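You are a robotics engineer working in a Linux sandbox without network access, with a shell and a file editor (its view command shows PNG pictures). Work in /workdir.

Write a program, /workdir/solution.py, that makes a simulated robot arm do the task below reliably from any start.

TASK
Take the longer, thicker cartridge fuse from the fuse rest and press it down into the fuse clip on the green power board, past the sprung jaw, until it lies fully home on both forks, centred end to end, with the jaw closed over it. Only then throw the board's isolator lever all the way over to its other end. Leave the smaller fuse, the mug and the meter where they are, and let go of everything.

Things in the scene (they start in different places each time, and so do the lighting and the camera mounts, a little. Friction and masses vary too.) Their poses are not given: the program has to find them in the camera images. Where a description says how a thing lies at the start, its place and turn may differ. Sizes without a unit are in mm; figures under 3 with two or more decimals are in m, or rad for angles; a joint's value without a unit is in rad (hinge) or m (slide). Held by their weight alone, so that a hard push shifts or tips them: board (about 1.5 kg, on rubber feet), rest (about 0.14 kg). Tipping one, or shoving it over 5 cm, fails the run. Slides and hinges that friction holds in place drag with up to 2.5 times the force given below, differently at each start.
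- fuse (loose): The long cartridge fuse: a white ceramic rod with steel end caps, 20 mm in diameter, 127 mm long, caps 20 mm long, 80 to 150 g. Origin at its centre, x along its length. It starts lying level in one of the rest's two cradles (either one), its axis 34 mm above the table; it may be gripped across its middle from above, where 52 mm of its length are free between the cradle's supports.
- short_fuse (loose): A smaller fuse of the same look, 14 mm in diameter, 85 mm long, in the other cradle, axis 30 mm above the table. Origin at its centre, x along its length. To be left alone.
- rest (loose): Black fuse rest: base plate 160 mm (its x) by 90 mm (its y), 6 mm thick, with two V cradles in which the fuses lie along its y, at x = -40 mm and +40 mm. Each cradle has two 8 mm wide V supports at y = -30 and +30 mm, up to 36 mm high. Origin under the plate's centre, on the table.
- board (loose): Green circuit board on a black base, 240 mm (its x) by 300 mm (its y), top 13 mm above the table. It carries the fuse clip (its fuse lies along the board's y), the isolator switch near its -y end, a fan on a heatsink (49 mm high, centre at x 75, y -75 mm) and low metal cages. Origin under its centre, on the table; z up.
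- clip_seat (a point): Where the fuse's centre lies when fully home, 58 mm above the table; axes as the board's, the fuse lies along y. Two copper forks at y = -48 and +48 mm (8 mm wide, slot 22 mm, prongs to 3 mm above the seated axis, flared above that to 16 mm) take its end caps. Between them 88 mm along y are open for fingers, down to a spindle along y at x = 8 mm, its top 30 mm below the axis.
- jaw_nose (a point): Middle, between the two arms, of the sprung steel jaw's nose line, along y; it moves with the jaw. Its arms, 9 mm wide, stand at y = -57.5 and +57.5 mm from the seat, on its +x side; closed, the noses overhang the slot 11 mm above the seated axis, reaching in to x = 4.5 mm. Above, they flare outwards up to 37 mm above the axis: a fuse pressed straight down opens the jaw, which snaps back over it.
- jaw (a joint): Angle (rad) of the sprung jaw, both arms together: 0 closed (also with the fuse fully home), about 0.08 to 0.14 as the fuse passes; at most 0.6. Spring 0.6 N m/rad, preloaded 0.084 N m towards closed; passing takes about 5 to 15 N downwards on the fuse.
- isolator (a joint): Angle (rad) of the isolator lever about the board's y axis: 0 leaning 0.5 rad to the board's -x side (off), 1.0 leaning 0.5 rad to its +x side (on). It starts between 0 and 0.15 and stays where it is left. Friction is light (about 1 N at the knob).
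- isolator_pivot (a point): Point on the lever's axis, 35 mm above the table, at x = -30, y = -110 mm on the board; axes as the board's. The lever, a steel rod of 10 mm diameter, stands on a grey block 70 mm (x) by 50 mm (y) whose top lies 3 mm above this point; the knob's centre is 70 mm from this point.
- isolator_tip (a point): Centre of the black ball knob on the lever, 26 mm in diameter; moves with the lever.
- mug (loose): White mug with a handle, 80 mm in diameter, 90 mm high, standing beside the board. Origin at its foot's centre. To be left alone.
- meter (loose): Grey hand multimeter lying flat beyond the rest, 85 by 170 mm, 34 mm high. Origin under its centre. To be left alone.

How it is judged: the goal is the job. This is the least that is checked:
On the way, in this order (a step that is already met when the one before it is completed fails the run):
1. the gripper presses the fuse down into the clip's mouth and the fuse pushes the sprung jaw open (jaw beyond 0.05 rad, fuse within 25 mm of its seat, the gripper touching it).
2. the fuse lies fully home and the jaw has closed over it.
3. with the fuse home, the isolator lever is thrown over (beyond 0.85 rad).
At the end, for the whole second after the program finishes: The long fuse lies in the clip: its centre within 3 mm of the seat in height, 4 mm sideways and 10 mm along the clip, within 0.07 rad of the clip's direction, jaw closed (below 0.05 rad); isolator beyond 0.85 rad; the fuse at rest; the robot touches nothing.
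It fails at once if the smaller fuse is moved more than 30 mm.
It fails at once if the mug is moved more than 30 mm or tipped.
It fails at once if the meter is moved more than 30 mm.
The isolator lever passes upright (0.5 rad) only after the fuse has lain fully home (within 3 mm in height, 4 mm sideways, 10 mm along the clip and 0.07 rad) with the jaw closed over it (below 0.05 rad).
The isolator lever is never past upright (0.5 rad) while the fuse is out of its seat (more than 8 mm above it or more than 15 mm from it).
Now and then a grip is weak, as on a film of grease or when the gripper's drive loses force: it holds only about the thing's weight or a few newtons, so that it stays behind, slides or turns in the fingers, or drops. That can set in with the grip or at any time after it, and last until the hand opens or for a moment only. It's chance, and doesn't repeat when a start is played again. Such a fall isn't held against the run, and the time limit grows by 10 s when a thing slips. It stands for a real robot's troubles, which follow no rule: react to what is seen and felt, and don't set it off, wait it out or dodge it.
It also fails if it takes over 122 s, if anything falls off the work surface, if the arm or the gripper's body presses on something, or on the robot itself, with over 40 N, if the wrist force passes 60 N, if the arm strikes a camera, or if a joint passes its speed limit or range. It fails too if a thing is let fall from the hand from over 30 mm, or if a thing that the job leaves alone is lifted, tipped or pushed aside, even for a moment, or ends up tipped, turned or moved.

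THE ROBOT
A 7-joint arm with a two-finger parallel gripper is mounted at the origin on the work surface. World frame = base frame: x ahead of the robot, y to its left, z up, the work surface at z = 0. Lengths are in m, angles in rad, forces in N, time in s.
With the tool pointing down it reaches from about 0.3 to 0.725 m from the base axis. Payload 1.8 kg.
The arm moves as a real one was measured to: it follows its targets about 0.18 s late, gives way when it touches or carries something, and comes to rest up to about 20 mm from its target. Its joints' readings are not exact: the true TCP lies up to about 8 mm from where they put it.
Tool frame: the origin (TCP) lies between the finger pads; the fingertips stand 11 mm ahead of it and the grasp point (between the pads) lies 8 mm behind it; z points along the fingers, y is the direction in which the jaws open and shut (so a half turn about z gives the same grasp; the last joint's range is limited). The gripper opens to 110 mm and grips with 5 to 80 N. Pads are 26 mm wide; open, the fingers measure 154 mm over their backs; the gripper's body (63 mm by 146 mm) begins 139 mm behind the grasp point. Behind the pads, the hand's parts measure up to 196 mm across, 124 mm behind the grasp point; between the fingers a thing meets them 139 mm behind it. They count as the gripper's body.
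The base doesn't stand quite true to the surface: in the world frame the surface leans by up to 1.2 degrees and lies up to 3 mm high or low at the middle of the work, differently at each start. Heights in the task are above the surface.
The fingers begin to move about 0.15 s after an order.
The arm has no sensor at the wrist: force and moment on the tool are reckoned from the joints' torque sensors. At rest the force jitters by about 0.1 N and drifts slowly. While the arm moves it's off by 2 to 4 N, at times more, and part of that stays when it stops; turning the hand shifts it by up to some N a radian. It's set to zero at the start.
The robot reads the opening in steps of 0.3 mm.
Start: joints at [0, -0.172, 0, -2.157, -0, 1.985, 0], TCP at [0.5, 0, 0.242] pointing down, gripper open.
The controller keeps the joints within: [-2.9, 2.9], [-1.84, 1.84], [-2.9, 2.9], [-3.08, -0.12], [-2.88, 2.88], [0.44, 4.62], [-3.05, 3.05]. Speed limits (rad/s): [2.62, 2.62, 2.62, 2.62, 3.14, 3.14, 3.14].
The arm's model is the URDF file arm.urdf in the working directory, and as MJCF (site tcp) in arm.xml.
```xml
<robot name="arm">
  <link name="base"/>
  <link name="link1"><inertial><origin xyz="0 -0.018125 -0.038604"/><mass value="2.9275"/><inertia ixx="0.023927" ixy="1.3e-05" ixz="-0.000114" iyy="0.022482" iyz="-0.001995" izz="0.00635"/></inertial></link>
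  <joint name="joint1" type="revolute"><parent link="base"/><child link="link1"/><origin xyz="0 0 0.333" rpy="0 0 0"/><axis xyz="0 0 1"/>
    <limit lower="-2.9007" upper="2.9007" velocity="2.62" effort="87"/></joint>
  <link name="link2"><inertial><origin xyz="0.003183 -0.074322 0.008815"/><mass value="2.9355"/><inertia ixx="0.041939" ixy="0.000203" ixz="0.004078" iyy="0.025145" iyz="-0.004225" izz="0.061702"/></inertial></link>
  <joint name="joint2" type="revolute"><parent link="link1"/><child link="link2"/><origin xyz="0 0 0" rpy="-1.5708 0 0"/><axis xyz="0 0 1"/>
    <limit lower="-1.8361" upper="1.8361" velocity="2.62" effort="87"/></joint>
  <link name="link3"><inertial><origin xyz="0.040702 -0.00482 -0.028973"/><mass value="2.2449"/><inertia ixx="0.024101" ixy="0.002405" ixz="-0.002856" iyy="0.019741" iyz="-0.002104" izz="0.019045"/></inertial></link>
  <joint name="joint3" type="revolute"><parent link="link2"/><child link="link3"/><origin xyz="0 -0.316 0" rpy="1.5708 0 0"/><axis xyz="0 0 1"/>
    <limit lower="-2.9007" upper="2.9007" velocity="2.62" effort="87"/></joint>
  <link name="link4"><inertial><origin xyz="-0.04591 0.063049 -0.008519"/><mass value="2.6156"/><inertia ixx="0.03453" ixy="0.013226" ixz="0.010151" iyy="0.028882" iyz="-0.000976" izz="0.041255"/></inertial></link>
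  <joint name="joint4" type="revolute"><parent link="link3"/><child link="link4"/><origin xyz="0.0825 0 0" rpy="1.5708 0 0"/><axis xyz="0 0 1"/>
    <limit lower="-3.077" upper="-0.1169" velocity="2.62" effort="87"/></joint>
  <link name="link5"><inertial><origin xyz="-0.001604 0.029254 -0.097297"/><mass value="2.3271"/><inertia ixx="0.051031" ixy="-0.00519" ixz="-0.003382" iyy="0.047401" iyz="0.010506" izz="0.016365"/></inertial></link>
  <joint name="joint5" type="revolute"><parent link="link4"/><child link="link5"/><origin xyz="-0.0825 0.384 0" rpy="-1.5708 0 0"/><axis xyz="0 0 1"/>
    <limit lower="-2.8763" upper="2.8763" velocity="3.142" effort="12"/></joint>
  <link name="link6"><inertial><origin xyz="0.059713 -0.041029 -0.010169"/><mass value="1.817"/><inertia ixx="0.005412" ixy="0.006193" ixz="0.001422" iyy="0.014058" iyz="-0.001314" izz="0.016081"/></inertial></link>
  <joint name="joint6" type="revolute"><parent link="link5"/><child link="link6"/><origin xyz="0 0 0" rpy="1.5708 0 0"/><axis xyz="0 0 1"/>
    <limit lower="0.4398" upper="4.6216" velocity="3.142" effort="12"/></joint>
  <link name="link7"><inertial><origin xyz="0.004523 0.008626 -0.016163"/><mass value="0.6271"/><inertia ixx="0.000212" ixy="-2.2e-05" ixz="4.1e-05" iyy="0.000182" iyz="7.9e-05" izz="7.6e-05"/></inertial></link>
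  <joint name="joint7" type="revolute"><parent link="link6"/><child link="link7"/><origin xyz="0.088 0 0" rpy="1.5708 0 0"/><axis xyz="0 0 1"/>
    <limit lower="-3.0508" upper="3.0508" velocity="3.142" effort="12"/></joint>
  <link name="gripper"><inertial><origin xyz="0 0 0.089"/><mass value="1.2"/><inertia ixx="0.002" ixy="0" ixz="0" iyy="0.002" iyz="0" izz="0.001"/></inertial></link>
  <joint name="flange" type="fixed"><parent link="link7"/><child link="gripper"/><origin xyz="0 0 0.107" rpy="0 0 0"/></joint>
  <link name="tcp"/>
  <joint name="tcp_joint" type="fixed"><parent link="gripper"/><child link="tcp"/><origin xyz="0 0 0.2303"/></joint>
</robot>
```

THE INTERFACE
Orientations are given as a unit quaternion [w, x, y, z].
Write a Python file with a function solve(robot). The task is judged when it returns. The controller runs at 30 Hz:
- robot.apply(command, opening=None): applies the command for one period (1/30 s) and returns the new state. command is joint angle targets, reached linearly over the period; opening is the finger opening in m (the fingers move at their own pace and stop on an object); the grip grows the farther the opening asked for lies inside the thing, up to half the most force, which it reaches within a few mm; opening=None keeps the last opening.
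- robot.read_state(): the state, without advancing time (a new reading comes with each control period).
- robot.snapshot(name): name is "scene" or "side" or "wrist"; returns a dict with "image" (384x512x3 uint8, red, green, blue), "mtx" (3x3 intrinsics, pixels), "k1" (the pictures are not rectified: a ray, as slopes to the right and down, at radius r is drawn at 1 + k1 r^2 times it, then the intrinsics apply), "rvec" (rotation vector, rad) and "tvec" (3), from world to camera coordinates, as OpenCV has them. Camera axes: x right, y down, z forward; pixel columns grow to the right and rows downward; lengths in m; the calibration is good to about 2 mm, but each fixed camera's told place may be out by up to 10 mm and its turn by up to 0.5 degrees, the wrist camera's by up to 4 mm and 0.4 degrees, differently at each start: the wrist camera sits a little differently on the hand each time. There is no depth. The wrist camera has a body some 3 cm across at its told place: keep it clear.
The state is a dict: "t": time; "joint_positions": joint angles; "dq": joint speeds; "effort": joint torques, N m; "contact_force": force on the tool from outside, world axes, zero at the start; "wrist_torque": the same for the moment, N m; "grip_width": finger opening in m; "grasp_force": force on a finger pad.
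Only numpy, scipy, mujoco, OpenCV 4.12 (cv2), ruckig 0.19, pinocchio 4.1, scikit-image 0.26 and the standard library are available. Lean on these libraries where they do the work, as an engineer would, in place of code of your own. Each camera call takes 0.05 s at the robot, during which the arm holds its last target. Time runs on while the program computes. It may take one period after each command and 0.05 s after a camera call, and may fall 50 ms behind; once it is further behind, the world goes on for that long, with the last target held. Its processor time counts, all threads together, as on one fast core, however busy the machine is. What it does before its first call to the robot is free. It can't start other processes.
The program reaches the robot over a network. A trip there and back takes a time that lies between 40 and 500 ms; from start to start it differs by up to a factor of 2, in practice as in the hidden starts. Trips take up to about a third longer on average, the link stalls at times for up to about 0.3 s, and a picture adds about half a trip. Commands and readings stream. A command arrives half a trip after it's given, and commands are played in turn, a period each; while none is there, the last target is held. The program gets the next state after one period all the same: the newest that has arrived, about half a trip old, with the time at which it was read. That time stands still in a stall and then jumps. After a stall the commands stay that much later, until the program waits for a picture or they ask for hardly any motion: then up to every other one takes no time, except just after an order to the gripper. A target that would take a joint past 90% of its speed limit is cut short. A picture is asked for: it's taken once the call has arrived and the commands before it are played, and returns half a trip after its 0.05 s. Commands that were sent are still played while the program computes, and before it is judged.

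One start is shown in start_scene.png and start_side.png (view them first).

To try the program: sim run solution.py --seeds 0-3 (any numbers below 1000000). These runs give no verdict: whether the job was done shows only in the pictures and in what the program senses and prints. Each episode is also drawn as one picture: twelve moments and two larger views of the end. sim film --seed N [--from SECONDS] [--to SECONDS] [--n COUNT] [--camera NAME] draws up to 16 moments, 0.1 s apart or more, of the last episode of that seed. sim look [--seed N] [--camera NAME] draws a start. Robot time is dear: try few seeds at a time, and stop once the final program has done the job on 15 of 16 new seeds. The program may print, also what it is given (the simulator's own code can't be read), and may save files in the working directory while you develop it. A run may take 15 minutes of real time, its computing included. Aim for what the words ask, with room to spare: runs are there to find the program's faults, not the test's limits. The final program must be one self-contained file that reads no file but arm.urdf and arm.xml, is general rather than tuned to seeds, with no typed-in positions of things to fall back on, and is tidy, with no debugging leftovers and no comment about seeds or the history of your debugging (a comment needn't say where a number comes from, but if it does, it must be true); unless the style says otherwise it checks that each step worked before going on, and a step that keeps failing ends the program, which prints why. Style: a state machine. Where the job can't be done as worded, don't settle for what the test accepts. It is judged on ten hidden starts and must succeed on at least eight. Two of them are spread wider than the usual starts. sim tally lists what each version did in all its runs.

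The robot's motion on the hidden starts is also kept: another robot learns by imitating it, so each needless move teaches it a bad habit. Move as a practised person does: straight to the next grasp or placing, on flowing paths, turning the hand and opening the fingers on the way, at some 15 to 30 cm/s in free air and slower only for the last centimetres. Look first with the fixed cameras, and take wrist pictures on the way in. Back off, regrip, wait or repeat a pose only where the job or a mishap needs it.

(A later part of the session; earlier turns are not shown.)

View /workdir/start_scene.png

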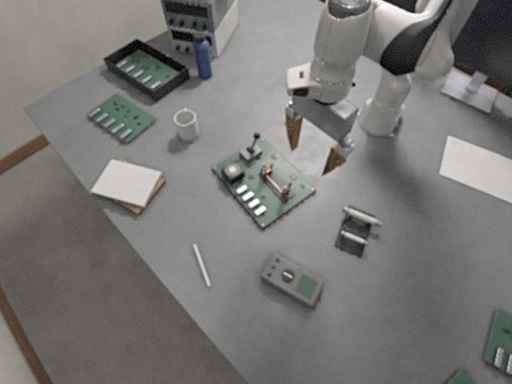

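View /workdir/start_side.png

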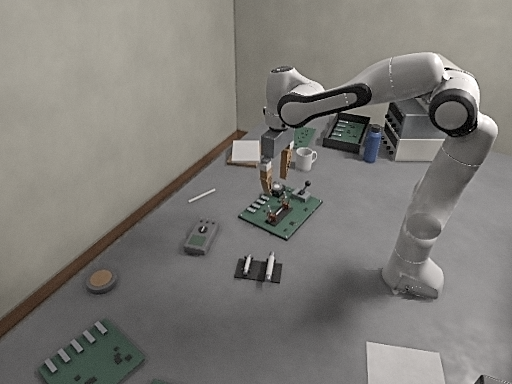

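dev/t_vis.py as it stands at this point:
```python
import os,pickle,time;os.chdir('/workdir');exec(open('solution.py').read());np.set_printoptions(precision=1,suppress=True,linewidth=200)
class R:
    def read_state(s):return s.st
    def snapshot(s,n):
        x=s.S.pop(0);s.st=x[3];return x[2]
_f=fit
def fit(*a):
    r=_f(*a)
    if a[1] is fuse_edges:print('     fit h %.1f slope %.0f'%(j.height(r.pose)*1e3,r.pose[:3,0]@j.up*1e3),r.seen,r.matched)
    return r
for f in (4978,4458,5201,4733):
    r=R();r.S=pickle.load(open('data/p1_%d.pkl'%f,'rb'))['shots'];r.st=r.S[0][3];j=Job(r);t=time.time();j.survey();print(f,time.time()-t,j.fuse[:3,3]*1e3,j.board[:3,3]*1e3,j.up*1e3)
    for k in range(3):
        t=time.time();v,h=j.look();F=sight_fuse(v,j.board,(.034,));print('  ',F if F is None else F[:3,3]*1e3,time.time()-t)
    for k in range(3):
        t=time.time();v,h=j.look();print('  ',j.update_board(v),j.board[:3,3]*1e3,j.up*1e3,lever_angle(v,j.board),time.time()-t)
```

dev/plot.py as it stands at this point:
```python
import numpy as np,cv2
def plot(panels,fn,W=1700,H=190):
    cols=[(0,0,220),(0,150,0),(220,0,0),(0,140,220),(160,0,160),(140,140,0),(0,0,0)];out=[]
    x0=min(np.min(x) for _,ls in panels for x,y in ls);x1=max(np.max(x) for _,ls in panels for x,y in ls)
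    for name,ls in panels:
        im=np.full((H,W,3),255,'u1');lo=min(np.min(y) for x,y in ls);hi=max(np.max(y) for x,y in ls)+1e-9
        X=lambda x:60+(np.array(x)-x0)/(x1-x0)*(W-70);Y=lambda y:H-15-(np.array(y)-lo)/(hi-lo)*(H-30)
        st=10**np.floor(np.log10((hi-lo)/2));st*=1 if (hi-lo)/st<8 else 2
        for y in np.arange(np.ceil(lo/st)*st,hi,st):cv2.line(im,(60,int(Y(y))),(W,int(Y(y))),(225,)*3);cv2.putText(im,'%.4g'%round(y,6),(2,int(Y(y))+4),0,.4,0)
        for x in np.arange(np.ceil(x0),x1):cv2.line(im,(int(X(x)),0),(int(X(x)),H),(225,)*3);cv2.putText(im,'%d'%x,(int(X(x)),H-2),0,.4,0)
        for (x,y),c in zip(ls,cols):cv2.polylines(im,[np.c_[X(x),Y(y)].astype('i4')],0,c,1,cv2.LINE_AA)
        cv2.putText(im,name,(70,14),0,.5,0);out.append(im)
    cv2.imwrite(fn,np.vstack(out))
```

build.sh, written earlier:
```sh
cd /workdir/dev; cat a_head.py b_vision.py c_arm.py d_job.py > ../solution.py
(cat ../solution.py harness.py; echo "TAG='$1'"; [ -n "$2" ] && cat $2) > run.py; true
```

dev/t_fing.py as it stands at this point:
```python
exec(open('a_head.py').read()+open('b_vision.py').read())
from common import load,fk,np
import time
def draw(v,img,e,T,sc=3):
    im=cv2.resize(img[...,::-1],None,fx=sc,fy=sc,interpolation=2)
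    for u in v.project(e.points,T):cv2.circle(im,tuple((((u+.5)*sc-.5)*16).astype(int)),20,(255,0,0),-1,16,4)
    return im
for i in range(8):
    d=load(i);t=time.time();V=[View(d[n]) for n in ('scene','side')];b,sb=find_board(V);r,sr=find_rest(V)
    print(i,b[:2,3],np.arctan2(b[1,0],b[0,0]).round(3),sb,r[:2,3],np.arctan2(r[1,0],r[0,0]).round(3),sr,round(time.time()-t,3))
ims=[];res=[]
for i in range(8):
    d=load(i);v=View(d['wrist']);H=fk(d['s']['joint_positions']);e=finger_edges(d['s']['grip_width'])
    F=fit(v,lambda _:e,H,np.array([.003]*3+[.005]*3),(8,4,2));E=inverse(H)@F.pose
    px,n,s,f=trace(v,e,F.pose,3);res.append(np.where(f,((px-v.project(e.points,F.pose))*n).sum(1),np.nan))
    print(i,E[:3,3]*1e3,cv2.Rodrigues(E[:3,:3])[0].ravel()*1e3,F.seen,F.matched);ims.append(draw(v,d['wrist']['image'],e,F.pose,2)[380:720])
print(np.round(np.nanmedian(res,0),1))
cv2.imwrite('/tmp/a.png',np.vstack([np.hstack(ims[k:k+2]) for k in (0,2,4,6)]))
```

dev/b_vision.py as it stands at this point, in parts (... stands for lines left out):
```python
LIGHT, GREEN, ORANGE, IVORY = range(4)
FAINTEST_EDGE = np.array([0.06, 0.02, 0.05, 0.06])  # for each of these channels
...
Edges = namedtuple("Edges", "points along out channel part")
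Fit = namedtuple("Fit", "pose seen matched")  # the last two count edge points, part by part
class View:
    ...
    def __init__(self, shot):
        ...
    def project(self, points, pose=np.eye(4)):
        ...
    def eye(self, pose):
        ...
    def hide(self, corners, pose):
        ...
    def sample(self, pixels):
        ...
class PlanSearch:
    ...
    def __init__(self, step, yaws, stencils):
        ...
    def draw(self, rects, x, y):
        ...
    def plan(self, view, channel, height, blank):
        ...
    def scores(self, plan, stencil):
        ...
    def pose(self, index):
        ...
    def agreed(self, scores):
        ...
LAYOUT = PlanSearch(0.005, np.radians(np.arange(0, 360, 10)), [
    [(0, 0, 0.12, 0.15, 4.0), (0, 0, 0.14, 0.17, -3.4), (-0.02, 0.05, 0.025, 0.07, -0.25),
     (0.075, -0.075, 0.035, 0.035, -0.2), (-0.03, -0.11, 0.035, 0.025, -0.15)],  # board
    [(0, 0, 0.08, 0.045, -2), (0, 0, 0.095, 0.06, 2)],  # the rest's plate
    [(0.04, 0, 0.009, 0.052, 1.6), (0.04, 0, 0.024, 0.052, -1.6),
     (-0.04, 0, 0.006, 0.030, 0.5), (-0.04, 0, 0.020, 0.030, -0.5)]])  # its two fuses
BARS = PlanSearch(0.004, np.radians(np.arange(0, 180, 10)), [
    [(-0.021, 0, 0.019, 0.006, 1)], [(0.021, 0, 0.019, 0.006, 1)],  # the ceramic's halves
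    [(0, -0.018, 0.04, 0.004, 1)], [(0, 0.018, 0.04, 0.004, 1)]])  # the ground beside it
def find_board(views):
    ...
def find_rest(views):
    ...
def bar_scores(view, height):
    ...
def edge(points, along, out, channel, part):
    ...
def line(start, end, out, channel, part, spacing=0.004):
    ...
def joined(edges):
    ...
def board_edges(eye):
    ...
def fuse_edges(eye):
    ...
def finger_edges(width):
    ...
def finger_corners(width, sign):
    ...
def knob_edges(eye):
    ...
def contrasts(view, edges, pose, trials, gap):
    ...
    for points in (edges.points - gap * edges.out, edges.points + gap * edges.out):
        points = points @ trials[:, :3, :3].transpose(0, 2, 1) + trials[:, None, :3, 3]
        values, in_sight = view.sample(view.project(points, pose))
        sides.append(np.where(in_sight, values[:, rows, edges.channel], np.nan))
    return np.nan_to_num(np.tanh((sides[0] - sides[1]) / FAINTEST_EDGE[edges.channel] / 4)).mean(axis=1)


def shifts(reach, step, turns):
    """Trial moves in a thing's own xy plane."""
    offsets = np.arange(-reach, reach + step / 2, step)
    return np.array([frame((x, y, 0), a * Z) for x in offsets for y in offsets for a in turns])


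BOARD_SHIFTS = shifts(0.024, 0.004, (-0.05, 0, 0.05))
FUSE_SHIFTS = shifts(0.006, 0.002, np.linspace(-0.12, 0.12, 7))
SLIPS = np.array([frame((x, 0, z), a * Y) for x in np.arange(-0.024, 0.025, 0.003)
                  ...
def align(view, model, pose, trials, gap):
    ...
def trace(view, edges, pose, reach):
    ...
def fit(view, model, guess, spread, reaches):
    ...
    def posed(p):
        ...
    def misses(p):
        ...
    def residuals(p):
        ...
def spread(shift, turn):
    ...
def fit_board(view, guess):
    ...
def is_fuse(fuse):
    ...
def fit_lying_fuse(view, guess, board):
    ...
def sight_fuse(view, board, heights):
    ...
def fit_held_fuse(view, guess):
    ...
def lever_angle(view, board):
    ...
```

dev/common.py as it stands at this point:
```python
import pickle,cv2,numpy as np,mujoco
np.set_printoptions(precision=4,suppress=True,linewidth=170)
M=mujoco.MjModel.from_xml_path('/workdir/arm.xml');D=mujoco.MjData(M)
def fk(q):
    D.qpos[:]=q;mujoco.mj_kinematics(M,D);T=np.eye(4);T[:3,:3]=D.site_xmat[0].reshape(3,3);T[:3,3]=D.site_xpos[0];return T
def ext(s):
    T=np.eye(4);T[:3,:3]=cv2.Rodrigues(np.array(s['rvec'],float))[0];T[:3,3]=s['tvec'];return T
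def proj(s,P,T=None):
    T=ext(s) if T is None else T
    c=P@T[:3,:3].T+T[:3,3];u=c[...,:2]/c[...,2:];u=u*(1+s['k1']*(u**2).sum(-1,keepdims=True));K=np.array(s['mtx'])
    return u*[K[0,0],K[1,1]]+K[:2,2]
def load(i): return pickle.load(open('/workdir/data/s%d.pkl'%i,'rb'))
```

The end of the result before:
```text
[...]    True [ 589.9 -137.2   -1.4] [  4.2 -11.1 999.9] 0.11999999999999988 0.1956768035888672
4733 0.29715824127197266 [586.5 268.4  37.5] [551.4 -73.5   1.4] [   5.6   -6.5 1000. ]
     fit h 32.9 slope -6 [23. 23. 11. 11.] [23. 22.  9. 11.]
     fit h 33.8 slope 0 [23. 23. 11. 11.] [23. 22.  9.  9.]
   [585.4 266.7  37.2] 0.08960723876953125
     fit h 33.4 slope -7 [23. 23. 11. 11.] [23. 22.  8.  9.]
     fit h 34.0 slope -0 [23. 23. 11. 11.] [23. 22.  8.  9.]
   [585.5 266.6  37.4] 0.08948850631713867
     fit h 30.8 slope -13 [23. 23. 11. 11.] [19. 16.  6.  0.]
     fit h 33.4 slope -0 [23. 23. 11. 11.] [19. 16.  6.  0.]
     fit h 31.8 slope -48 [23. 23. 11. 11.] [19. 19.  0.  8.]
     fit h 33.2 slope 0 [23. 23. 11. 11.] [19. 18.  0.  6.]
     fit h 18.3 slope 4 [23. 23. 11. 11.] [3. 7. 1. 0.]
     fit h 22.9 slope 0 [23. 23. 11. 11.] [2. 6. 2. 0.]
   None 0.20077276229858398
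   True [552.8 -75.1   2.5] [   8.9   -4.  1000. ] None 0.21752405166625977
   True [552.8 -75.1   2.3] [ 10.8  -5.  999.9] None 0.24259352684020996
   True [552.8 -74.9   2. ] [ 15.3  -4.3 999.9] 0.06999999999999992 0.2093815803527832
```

```bash
cd /workdir/dev; python - <<'E'
s=open('b_vision.py').read()
a=s.index("def shifts(");b=s.index("def align")
s=s[:a]+'''def trial_moves(xs, ys, zs, axis, turns):
    """Small moves in a thing's own frame; each range is given as its half width and its count."""
    ranges = (np.linspace(-half, half, count) for half, count in (xs, ys, zs, turns))
    return np.array([frame((x, y, z), turn * axis) for x, y, z, turn in product(*ranges)])


BOARD_SHIFTS = trial_moves((0.024, 11), (0.024, 11), (0, 1), Z, (0.05, 3))
FUSE_SHIFTS = trial_moves((0.024, 17), (0.005, 5), (0, 1), Z, (0.12, 7))
SLIPS = trial_moves((0.024, 17), (0, 1), (0.016, 9), Y, (0.7, 15))


'''+s[b:]
open('b_vision.py','w').write(s)
E
sh build.sh a; python t_vis.py | grep -c "^   None"; cd ..; sim run dev/run.py --seeds 0-1
```

```text
0
seed 0: ran (13.9 s, 0.24 s of it while the program computed)
  peaks (forces smoothed over 0.04 s; joint_speed as a share of its limit): {'wrist_N': 5.89, 'joint_speed': 0.45}
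  printed:
    survey     0.0-  1.6 err [0. 0. 0.] [ 0. -0.  0.] board [ 489.3 -120.8    1.2] [   9.7    1.  -338.4]
    approach   1.6-  4.5 err [2.4 2.5 1.8] [ 0.8  1.  -6.4] fuse [622.6 324.4  39.9] h 34.4
    grasp      4.5-  6.4 err [0.2 3.5 4.6] [-3.2  2.6  0.2] held [ -0.2   0.  -10.6] [0. 0.]
    carry      6.4-  8.7 err [60.2  2.9  1.2] [  0.4  -0.  -65.4]
    9.4 s: cannot make out the fuse in the hand
    aim        8.7-  9.4 err [-0.7  0.2  0.8] [0.  0.  0.1] held [ -0.2   0.  -10.6] [0. 0.] board [ 489.3 -120.8    1.2] [   9.7    1.  -338.4]
    10.0 s: cannot make out the fuse in the hand
    aim        9.4- 10.0 err [-0.7  0.2  0.8] [-0.1  0.   0. ] held [ -0.2   0.  -10.6] [0. 0.] board [ 489.3 -120.8    1.2] [   9.7    1.  -338.4]
    10.6 s: cannot make out the fuse in the hand
    aim       10.0- 10.6 err [-0.7  0.2  0.8] [-0.1  0.1  0. ] held [ -0.2   0.  -10.6] [0. 0.] board [ 489.3 -120.8    1.2] [   9.7    1.  -338.4]
    11.1 s: cannot make out the fuse in the hand
    aim       10.6- 11.1 err [-0.7  0.2  0.8] [-0.1  0.   0. ] held [ -0.2   0.  -10.6] [0. 0.] board [ 489.3 -120.8    1.2] [   9.7    1.  -338.4]
    11.8 s: cannot make out the fuse in the hand
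    aim       11.1- 11.8 err [-0.7  0.2  0.8] [-0.1  0.   0.1] held [ -0.2   0.  -10.6] [0. 0.] board [ 489.3 -120.8    1.2] [   9.7    1.  -338.4]
    12.4 s: cannot make out the fuse in the hand
    aim       11.8- 12.4 err [-0.7  0.2  0.8] [-0.1  0.1  0. ] held [ -0.2   0.  -10.6] [0. 0.] board [ 489.3 -120.8    1.2] [   9.7    1.  -338.4]
    Stopped: 'aim' keeps failing; last trouble: cannot make out the fuse in the hand
    log a_48171
seed 1: ran (13.9 s, 0.23 s of it while the program computed)
  peaks (forces smoothed over 0.04 s; joint_speed as a share of its limit): {'wrist_N': 6.31, 'joint_speed': 0.34}
  printed:
    survey     0.0-  1.7 err [ 0.  0. -0.] [-0.  0. -0.] board [ 559.9 -210.7    0.1] [  2.9  14.8 315.1]
    approach   1.7-  4.2 err [4.3 2.9 1.5] [-3.1  4.4 -5.6] fuse [580.4 243.8  33.2] h 33.1
    grasp      4.2-  6.2 err [2.  3.3 4.2] [-3.3  3.2 -0.9] held [ -2.    0.  -10.2] [0. 0.]
    carry      6.2-  8.5 err [57.7 27.6  0.6] [ -0.5   0.5 113.3]
    9.2 s: cannot make out the fuse in the hand
    aim        8.5-  9.2 err [-1.6  1.4  3.3] [ 6.5  4.2 -4.2] held [ -2.    0.  -10.2] [0. 0.] board [ 559.9 -210.7    0.1] [  2.9  14.8 315.1]
    9.9 s: cannot make out the fuse in the hand
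    aim        9.2-  9.9 err [-1.6  1.3  3.3] [ 6.5  4.2 -4.2] held [ -2.    0.  -10.2] [0. 0.] board [ 559.9 -210.7    0.1] [  2.9  14.8 315.1]
    10.5 s: cannot make out the fuse in the hand
    aim        9.9- 10.5 err [-1.7  1.3  3.3] [ 6.5  4.2 -4.1] held [ -2.    0.  -10.2] [0. 0.] board [ 559.9 -210.7    0.1] [  2.9  14.8 315.1]
    11.2 s: cannot make out the fuse in the hand
    aim       10.5- 11.2 err [-1.6  1.3  3.3] [ 6.5  4.2 -4.2] held [ -2.    0.  -10.2] [0. 0.] board [ 559.9 -210.7    0.1] [  2.9  14.8 315.1]
    11.8 s: cannot make out the fuse in the hand
    aim       11.2- 11.8 err [-1.6  1.4  3.3] [ 6.5  4.2 -4.2] held [ -2.    0.  -10.2] [0. 0.] board [ 559.9 -210.7    0.1] [  2.9  14.8 315.1]
    12.4 s: cannot make out the fuse in the hand
    aim       11.8- 12.4 err [-1.6  1.3  3.3] [ 6.5  4.2 -4.2] held [ -2.    0.  -10.2] [0. 0.] board [ 559.9 -210.7    0.1] [  2.9  14.8 315.1]
    Stopped: 'aim' keeps failing; last trouble: cannot make out the fuse in the hand
    log a_45916
seed 0 drawn, picture: /workdir/pics/film_15_0.png
seed 1 drawn, picture: /workdir/pics/film_15_1.png
2 run
```

```bash
cd /workdir/dev; cat > show.py <<'E'
import sys;from common import *
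from plot import plot
d=pickle.load(open('../data/%s.pkl'%sys.argv[1],'rb'));L=d['log'];OFF=np.array([0,-.001,-.001,-.004,.023,.001,.037])
n=np.arange(len(L))/30;q=np.array([l[2]['joint_positions'] for l in L])+OFF;qr=np.array([l[3] for l in L]);F=np.array([l[2]['contact_force'] for l in L])
p=np.array([fk(a)[:3,3] for a in q])*1e3;pr=np.array([fk(a)[:3,3] for a in qr])*1e3
e=[]
for i in range(len(L)):
    w=pr[max(i-30,0):i+1];w=np.array([np.interp(np.arange(0,len(w)-.99,.05),np.arange(len(w)),w[:,k]) for k in range(3)]).T;e.append(p[i]-w[np.linalg.norm(w-p[i],axis=1).argmin()])
e=np.array(e)
plot([('xyz'[i],[(n,pr[:,i]),(n,p[:,i])]) for i in range(3)]+[('off path mm',[(n,np.clip(e[:,i],-12,12)) for i in range(3)]),('F',[(n,F[:,i]) for i in range(3)]),('width mm, grasp N',[(n,[min(l[2]['grip_width']*1e3,60) for l in L]),(n,[l[2]['grasp_force'] for l in L])])],'/tmp/a.png',H=200)
W=[s[2]['image'][...,::-1] for s in d['shots'] if s[0]=='wrist'][1:int(sys.argv[2]) if len(sys.argv)>2 else 9]
W+=[W[0]*0]*(len(W)%2);cv2.imwrite('/tmp/b.png',cv2.resize(np.vstack([np.hstack(W[k:k+2]) for k in range(0,len(W),2)]),None,fx=1.9,fy=1.9,interpolation=2) if len(W)<5 else np.vstack([np.hstack((W+[W[0]*0]*3)[k:k+4]) for k in range(0,len(W),4)]))
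E
python show.py a_45916 3; cp /tmp/b.png /tmp/c.png; python show.py a_48171 3; python -c "
import cv2;cv2.imwrite('/tmp/b.png',cv2.vconcat([cv2.imread('/tmp/b.png'),cv2.imread('/tmp/c.png')]))"
```

View /tmp/a.png

View /tmp/b.png

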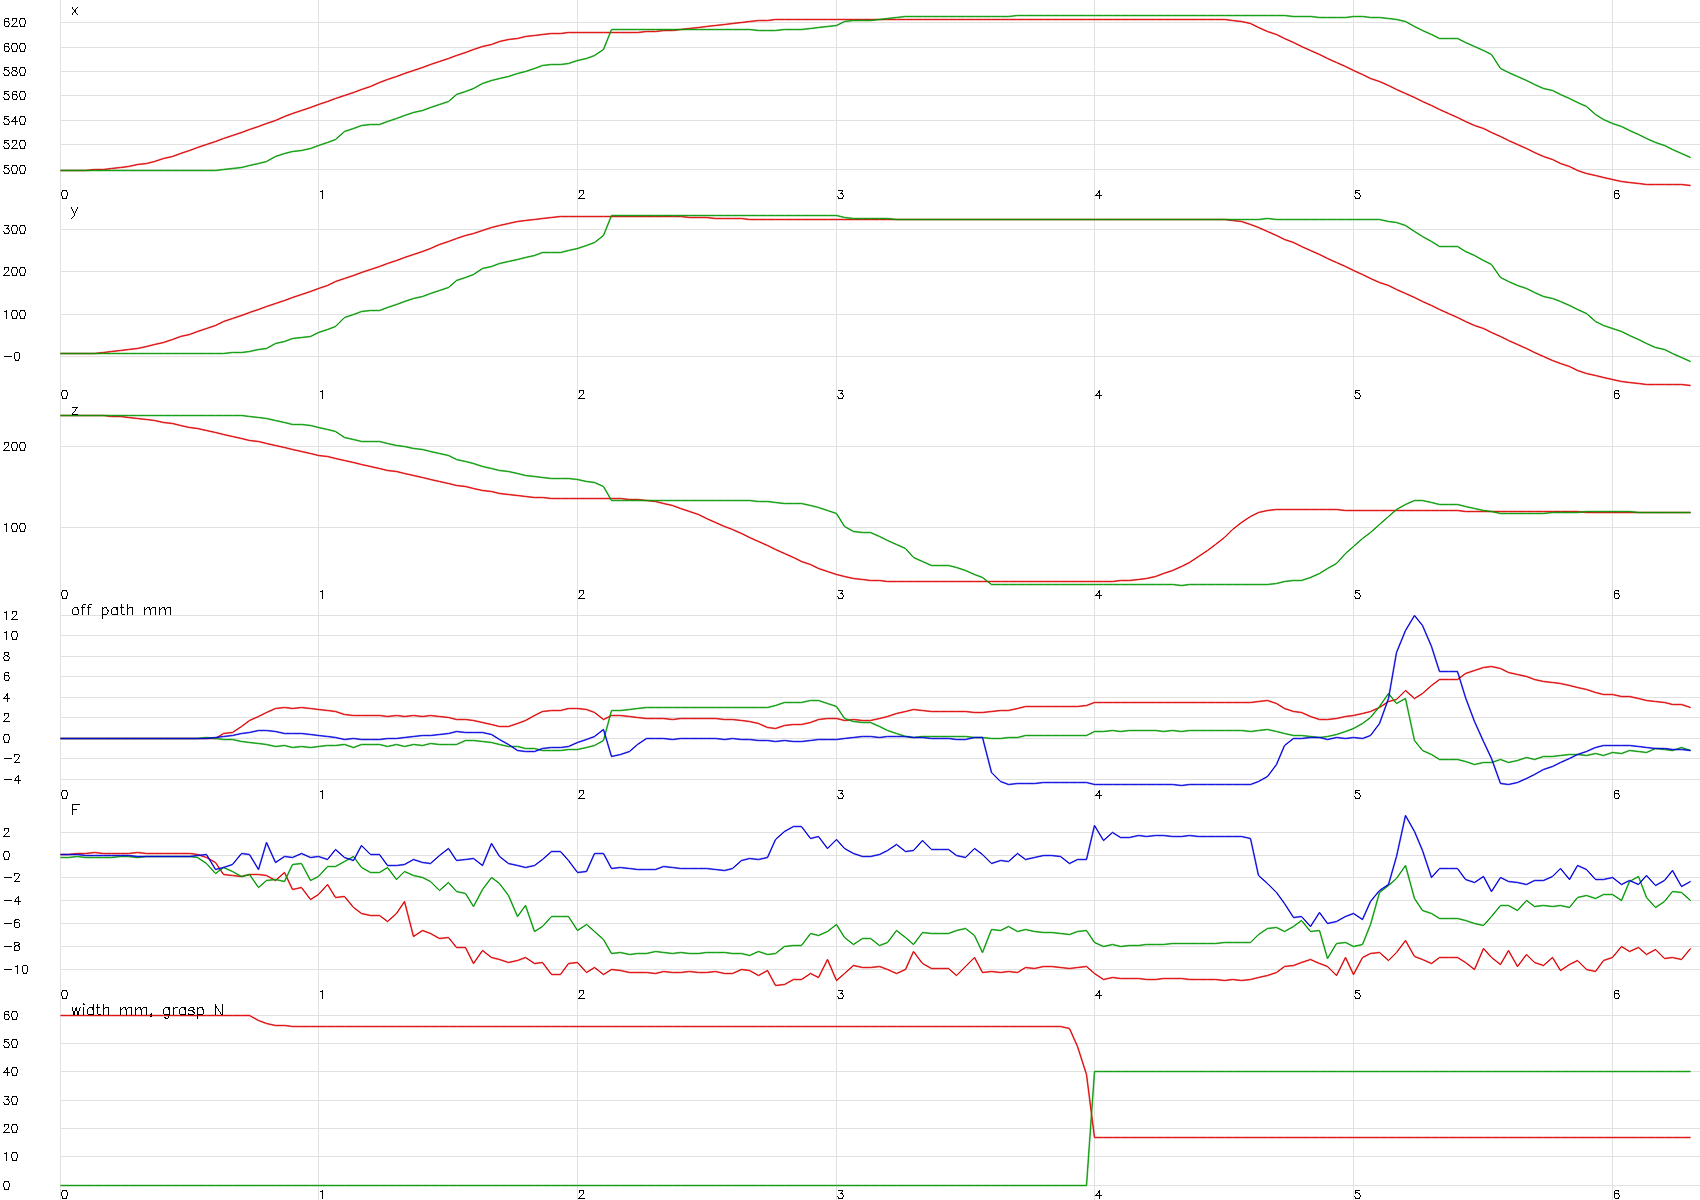

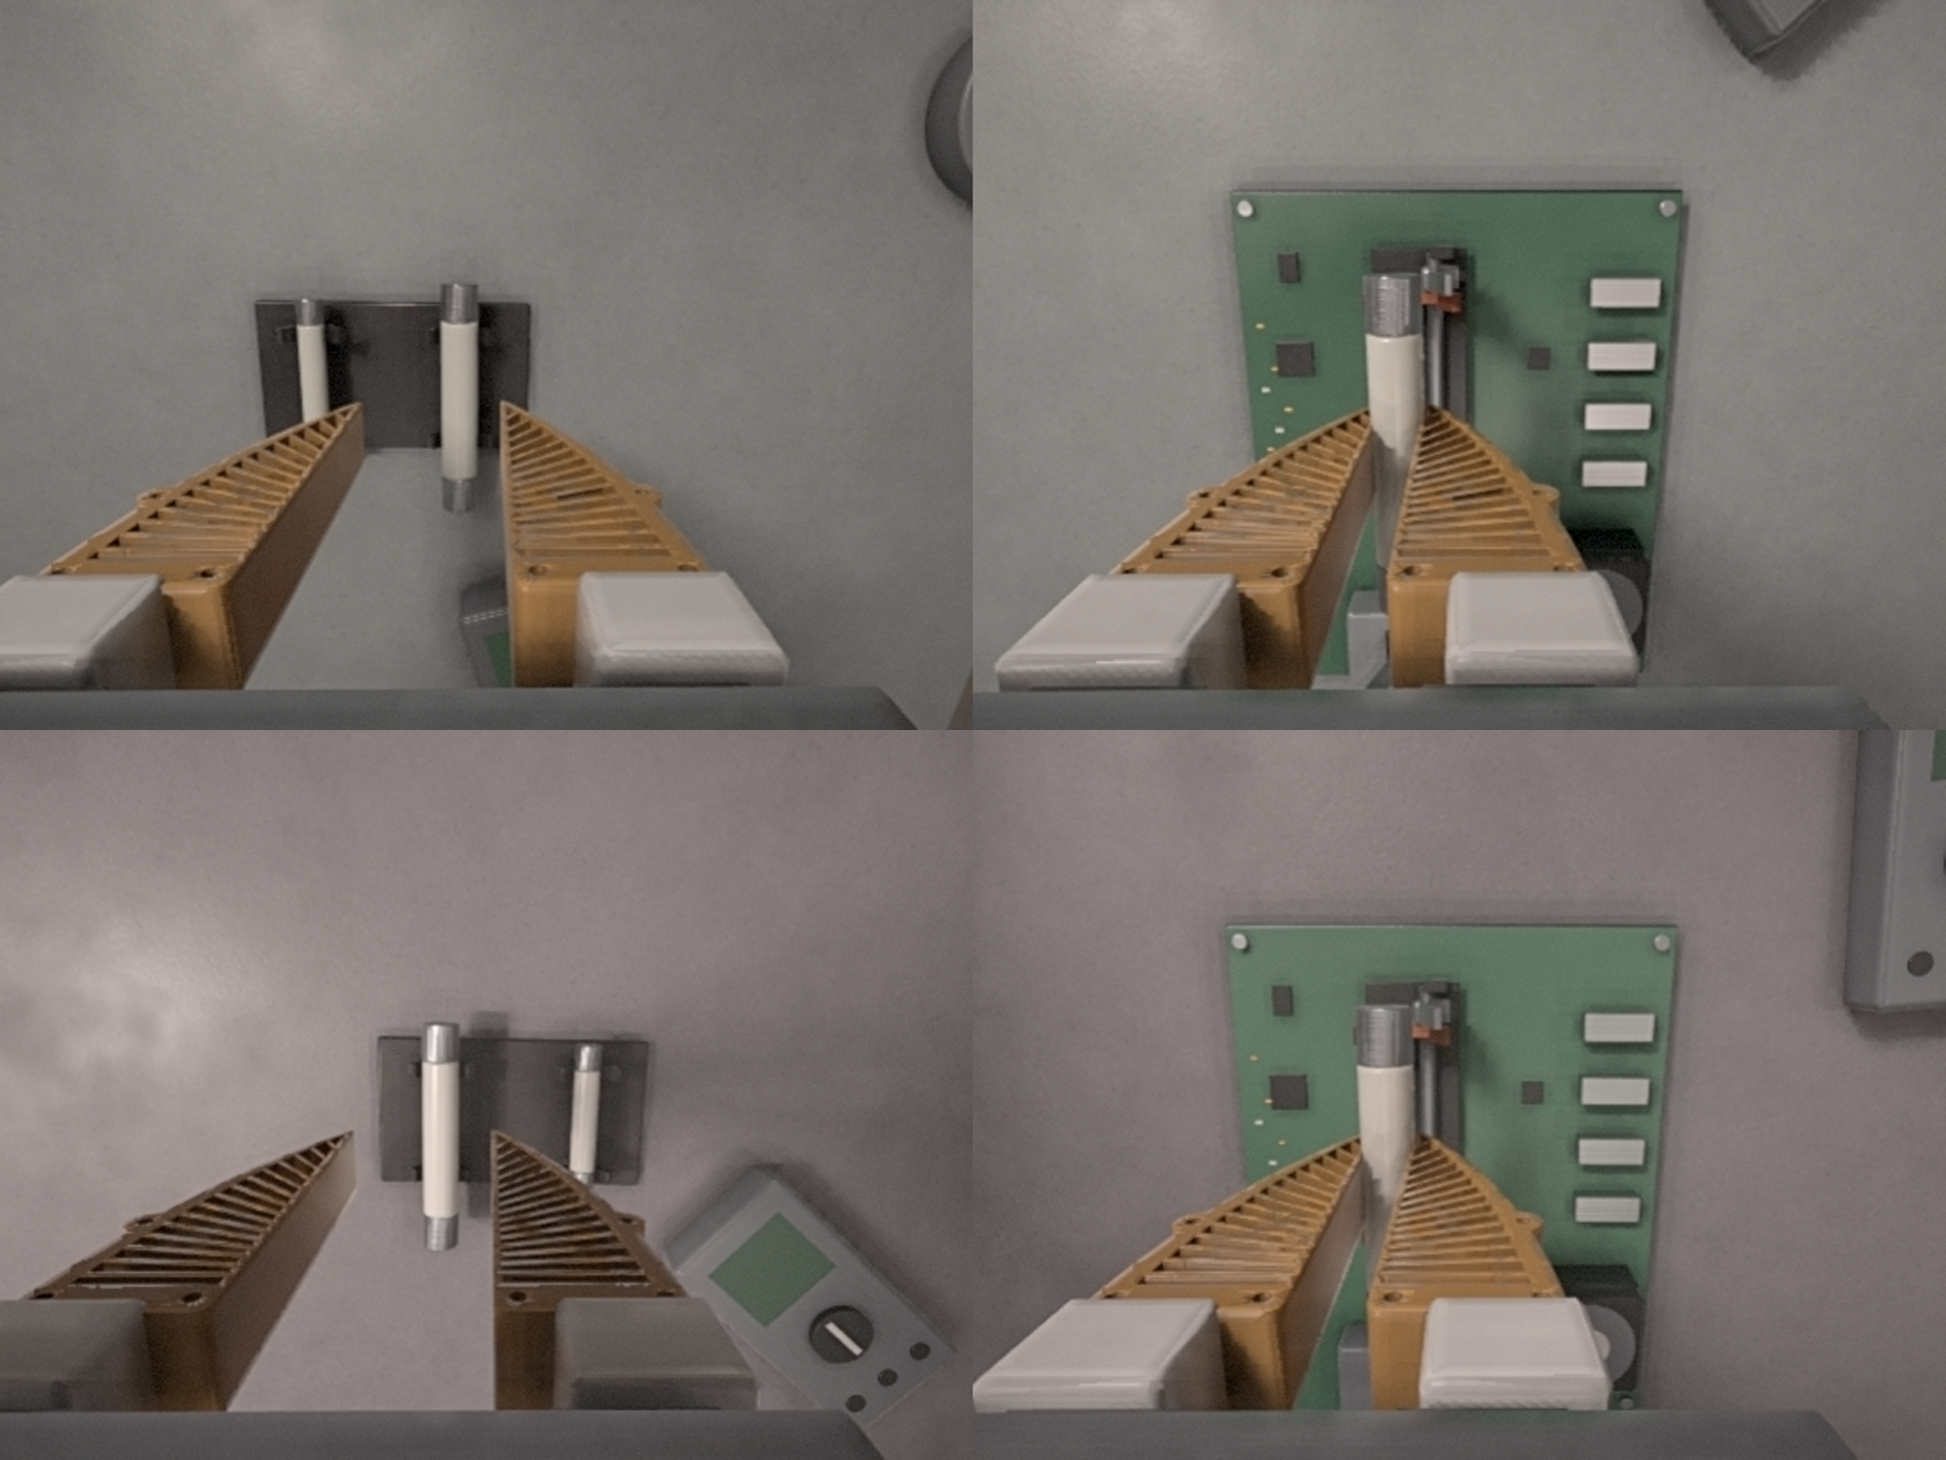

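```bash
cd /workdir/dev; cat > armsim.py <<'E'
from common import *
OFF=np.array([0,-.001,-.001,-.004,.023,.001,.037])
P0=dict(off=.222,kx=[400,14.5],kd=[4.9,5.1,5.1,4.8,3.5,2,1],kxd=[37.8,2.1],fc=[.83,1.02,.77,1.14,.68,.87,.435],fl=[0,.018,0,.002,0,0,0],w=2.63)
class Sim:
    def __init__(s,q,p=P0):
        s.m=mujoco.MjModel.from_xml_path('/workdir/arm.xml');s.m.opt.timestep=1/300;s.m.opt.gravity[:]=[0,0,-9.81];s.m.dof_solimp[:,:2]=.9999;s.m.dof_solref[:,0]=.007;s.d=mujoco.MjData(s.m);s.d.qpos[:]=q;s.p=p;s.c=None;s.J=np.zeros((6,7))
    def run(s,c):
        p=s.p;d=s.d;c0=c if s.c is None else s.c;mujoco.mj_forward(s.m,d);mujoco.mj_jac(s.m,d,s.J[:3],s.J[3:],d.site_xpos[0]-p['off']*d.site_xmat[0].reshape(3,3)[:,2],8);J=s.J
        K=np.diag([40,30,50,25,35,25,10])+J.T@np.diag(np.repeat(p['kx'],3))@J;Dm=np.diag(p['kd'])+J.T@np.diag(np.repeat(p['kxd'],3))@J
        s.m.dof_frictionloss[:]=p['fc']+np.array(p['fl'])*abs(d.qfrc_bias)
        for k in range(10):
            mujoco.mj_step1(s.m,d);d.qfrc_applied[:]=d.qfrc_bias+K@(c0+(c-c0)*(k+1)/10-d.qpos)-Dm@d.qvel-p['w']*J[2];mujoco.mj_step2(s.m,d)
        s.c=c;return d.qpos.copy()
if __name__=='__main__':
  from plot import plot
  for f in ('a_48171','a_45916'):
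    d=pickle.load(open('../data/%s.pkl'%f,'rb'));L=d['log'];s=Sim(L[0][2]['joint_positions']+OFF);cuts=[x[1] for x in d['shots']];Q=[]
    for i,l in enumerate(L):
        q=s.run(l[0]+OFF);Q.append(q)
        if i+1 in cuts or i+1==d['ev'][2][2]:
            for _ in range(20):q=s.run(l[0]+OFF)
            st=d['shots'][cuts.index(i+1)][3] if i+1 in cuts else l[2]
            print(i,'sim',((q-l[3])*1e3).round(1),'real',((st['joint_positions']+OFF-l[3])*1e3).round(1))
    a,b=d['ev'][2][1:3];t=np.array([l[2]['t'] for l in L[a:b]]);q=np.array([l[2]['joint_positions'] for l in L[a:b]])+OFF;Q=np.array(Q)[a:b];R=np.array([l[3] for l in L[a:b]]);C=np.array([l[0] for l in L[a:b]])+OFF;n=np.arange(b-a)/30
    plot([('j%d'%(j+1),[(n,R[:,j]*1e3),(t-t[0]-.45,q[:,j]*1e3),(n,Q[:,j]*1e3),(n,C[:,j]*1e3)]) for j in (0,1,3,5)],'/tmp/a.png',H=300)
E
python armsim.py
```

View /tmp/a.png

```text
63 sim [-0.   2.7 -0.   4.1 -0.2 -1.6 -2.6] real [ 1.5 13.  -0.1 16.2  1.4 -3.5 -5.6]
120 sim [-2.   2.6 -0.   0.7  0.4  2.3 -1.4] real [-2.2 13.6  0.4  9.7  1.6  7.8 -2.7]
189 sim [-0.4 -2.8  0.   1.7  0.2 -1.2 -0.1] real [-2.5  1.7  1.1 -0.5  0.1  2.2 -1.5]
53 sim [-0.1  2.5  0.   2.5 -0.3  1.7 -2.3] real [ 0.9 12.  -0.1 12.7  0.9  4.8 -5.2]
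110 sim [-1.6  3.8  0.   1.3 -0.8  2.6 -0.6] real [-1.7 13.2  0.2  7.9 -0.4  9.9 -2.2]
180 sim [-0.  -1.3  0.2  2.6 -0.1 -1.5 -1.1] real [-1.7 16.5  0.9 14.5 -0.6 -5.7 -4.6]
```

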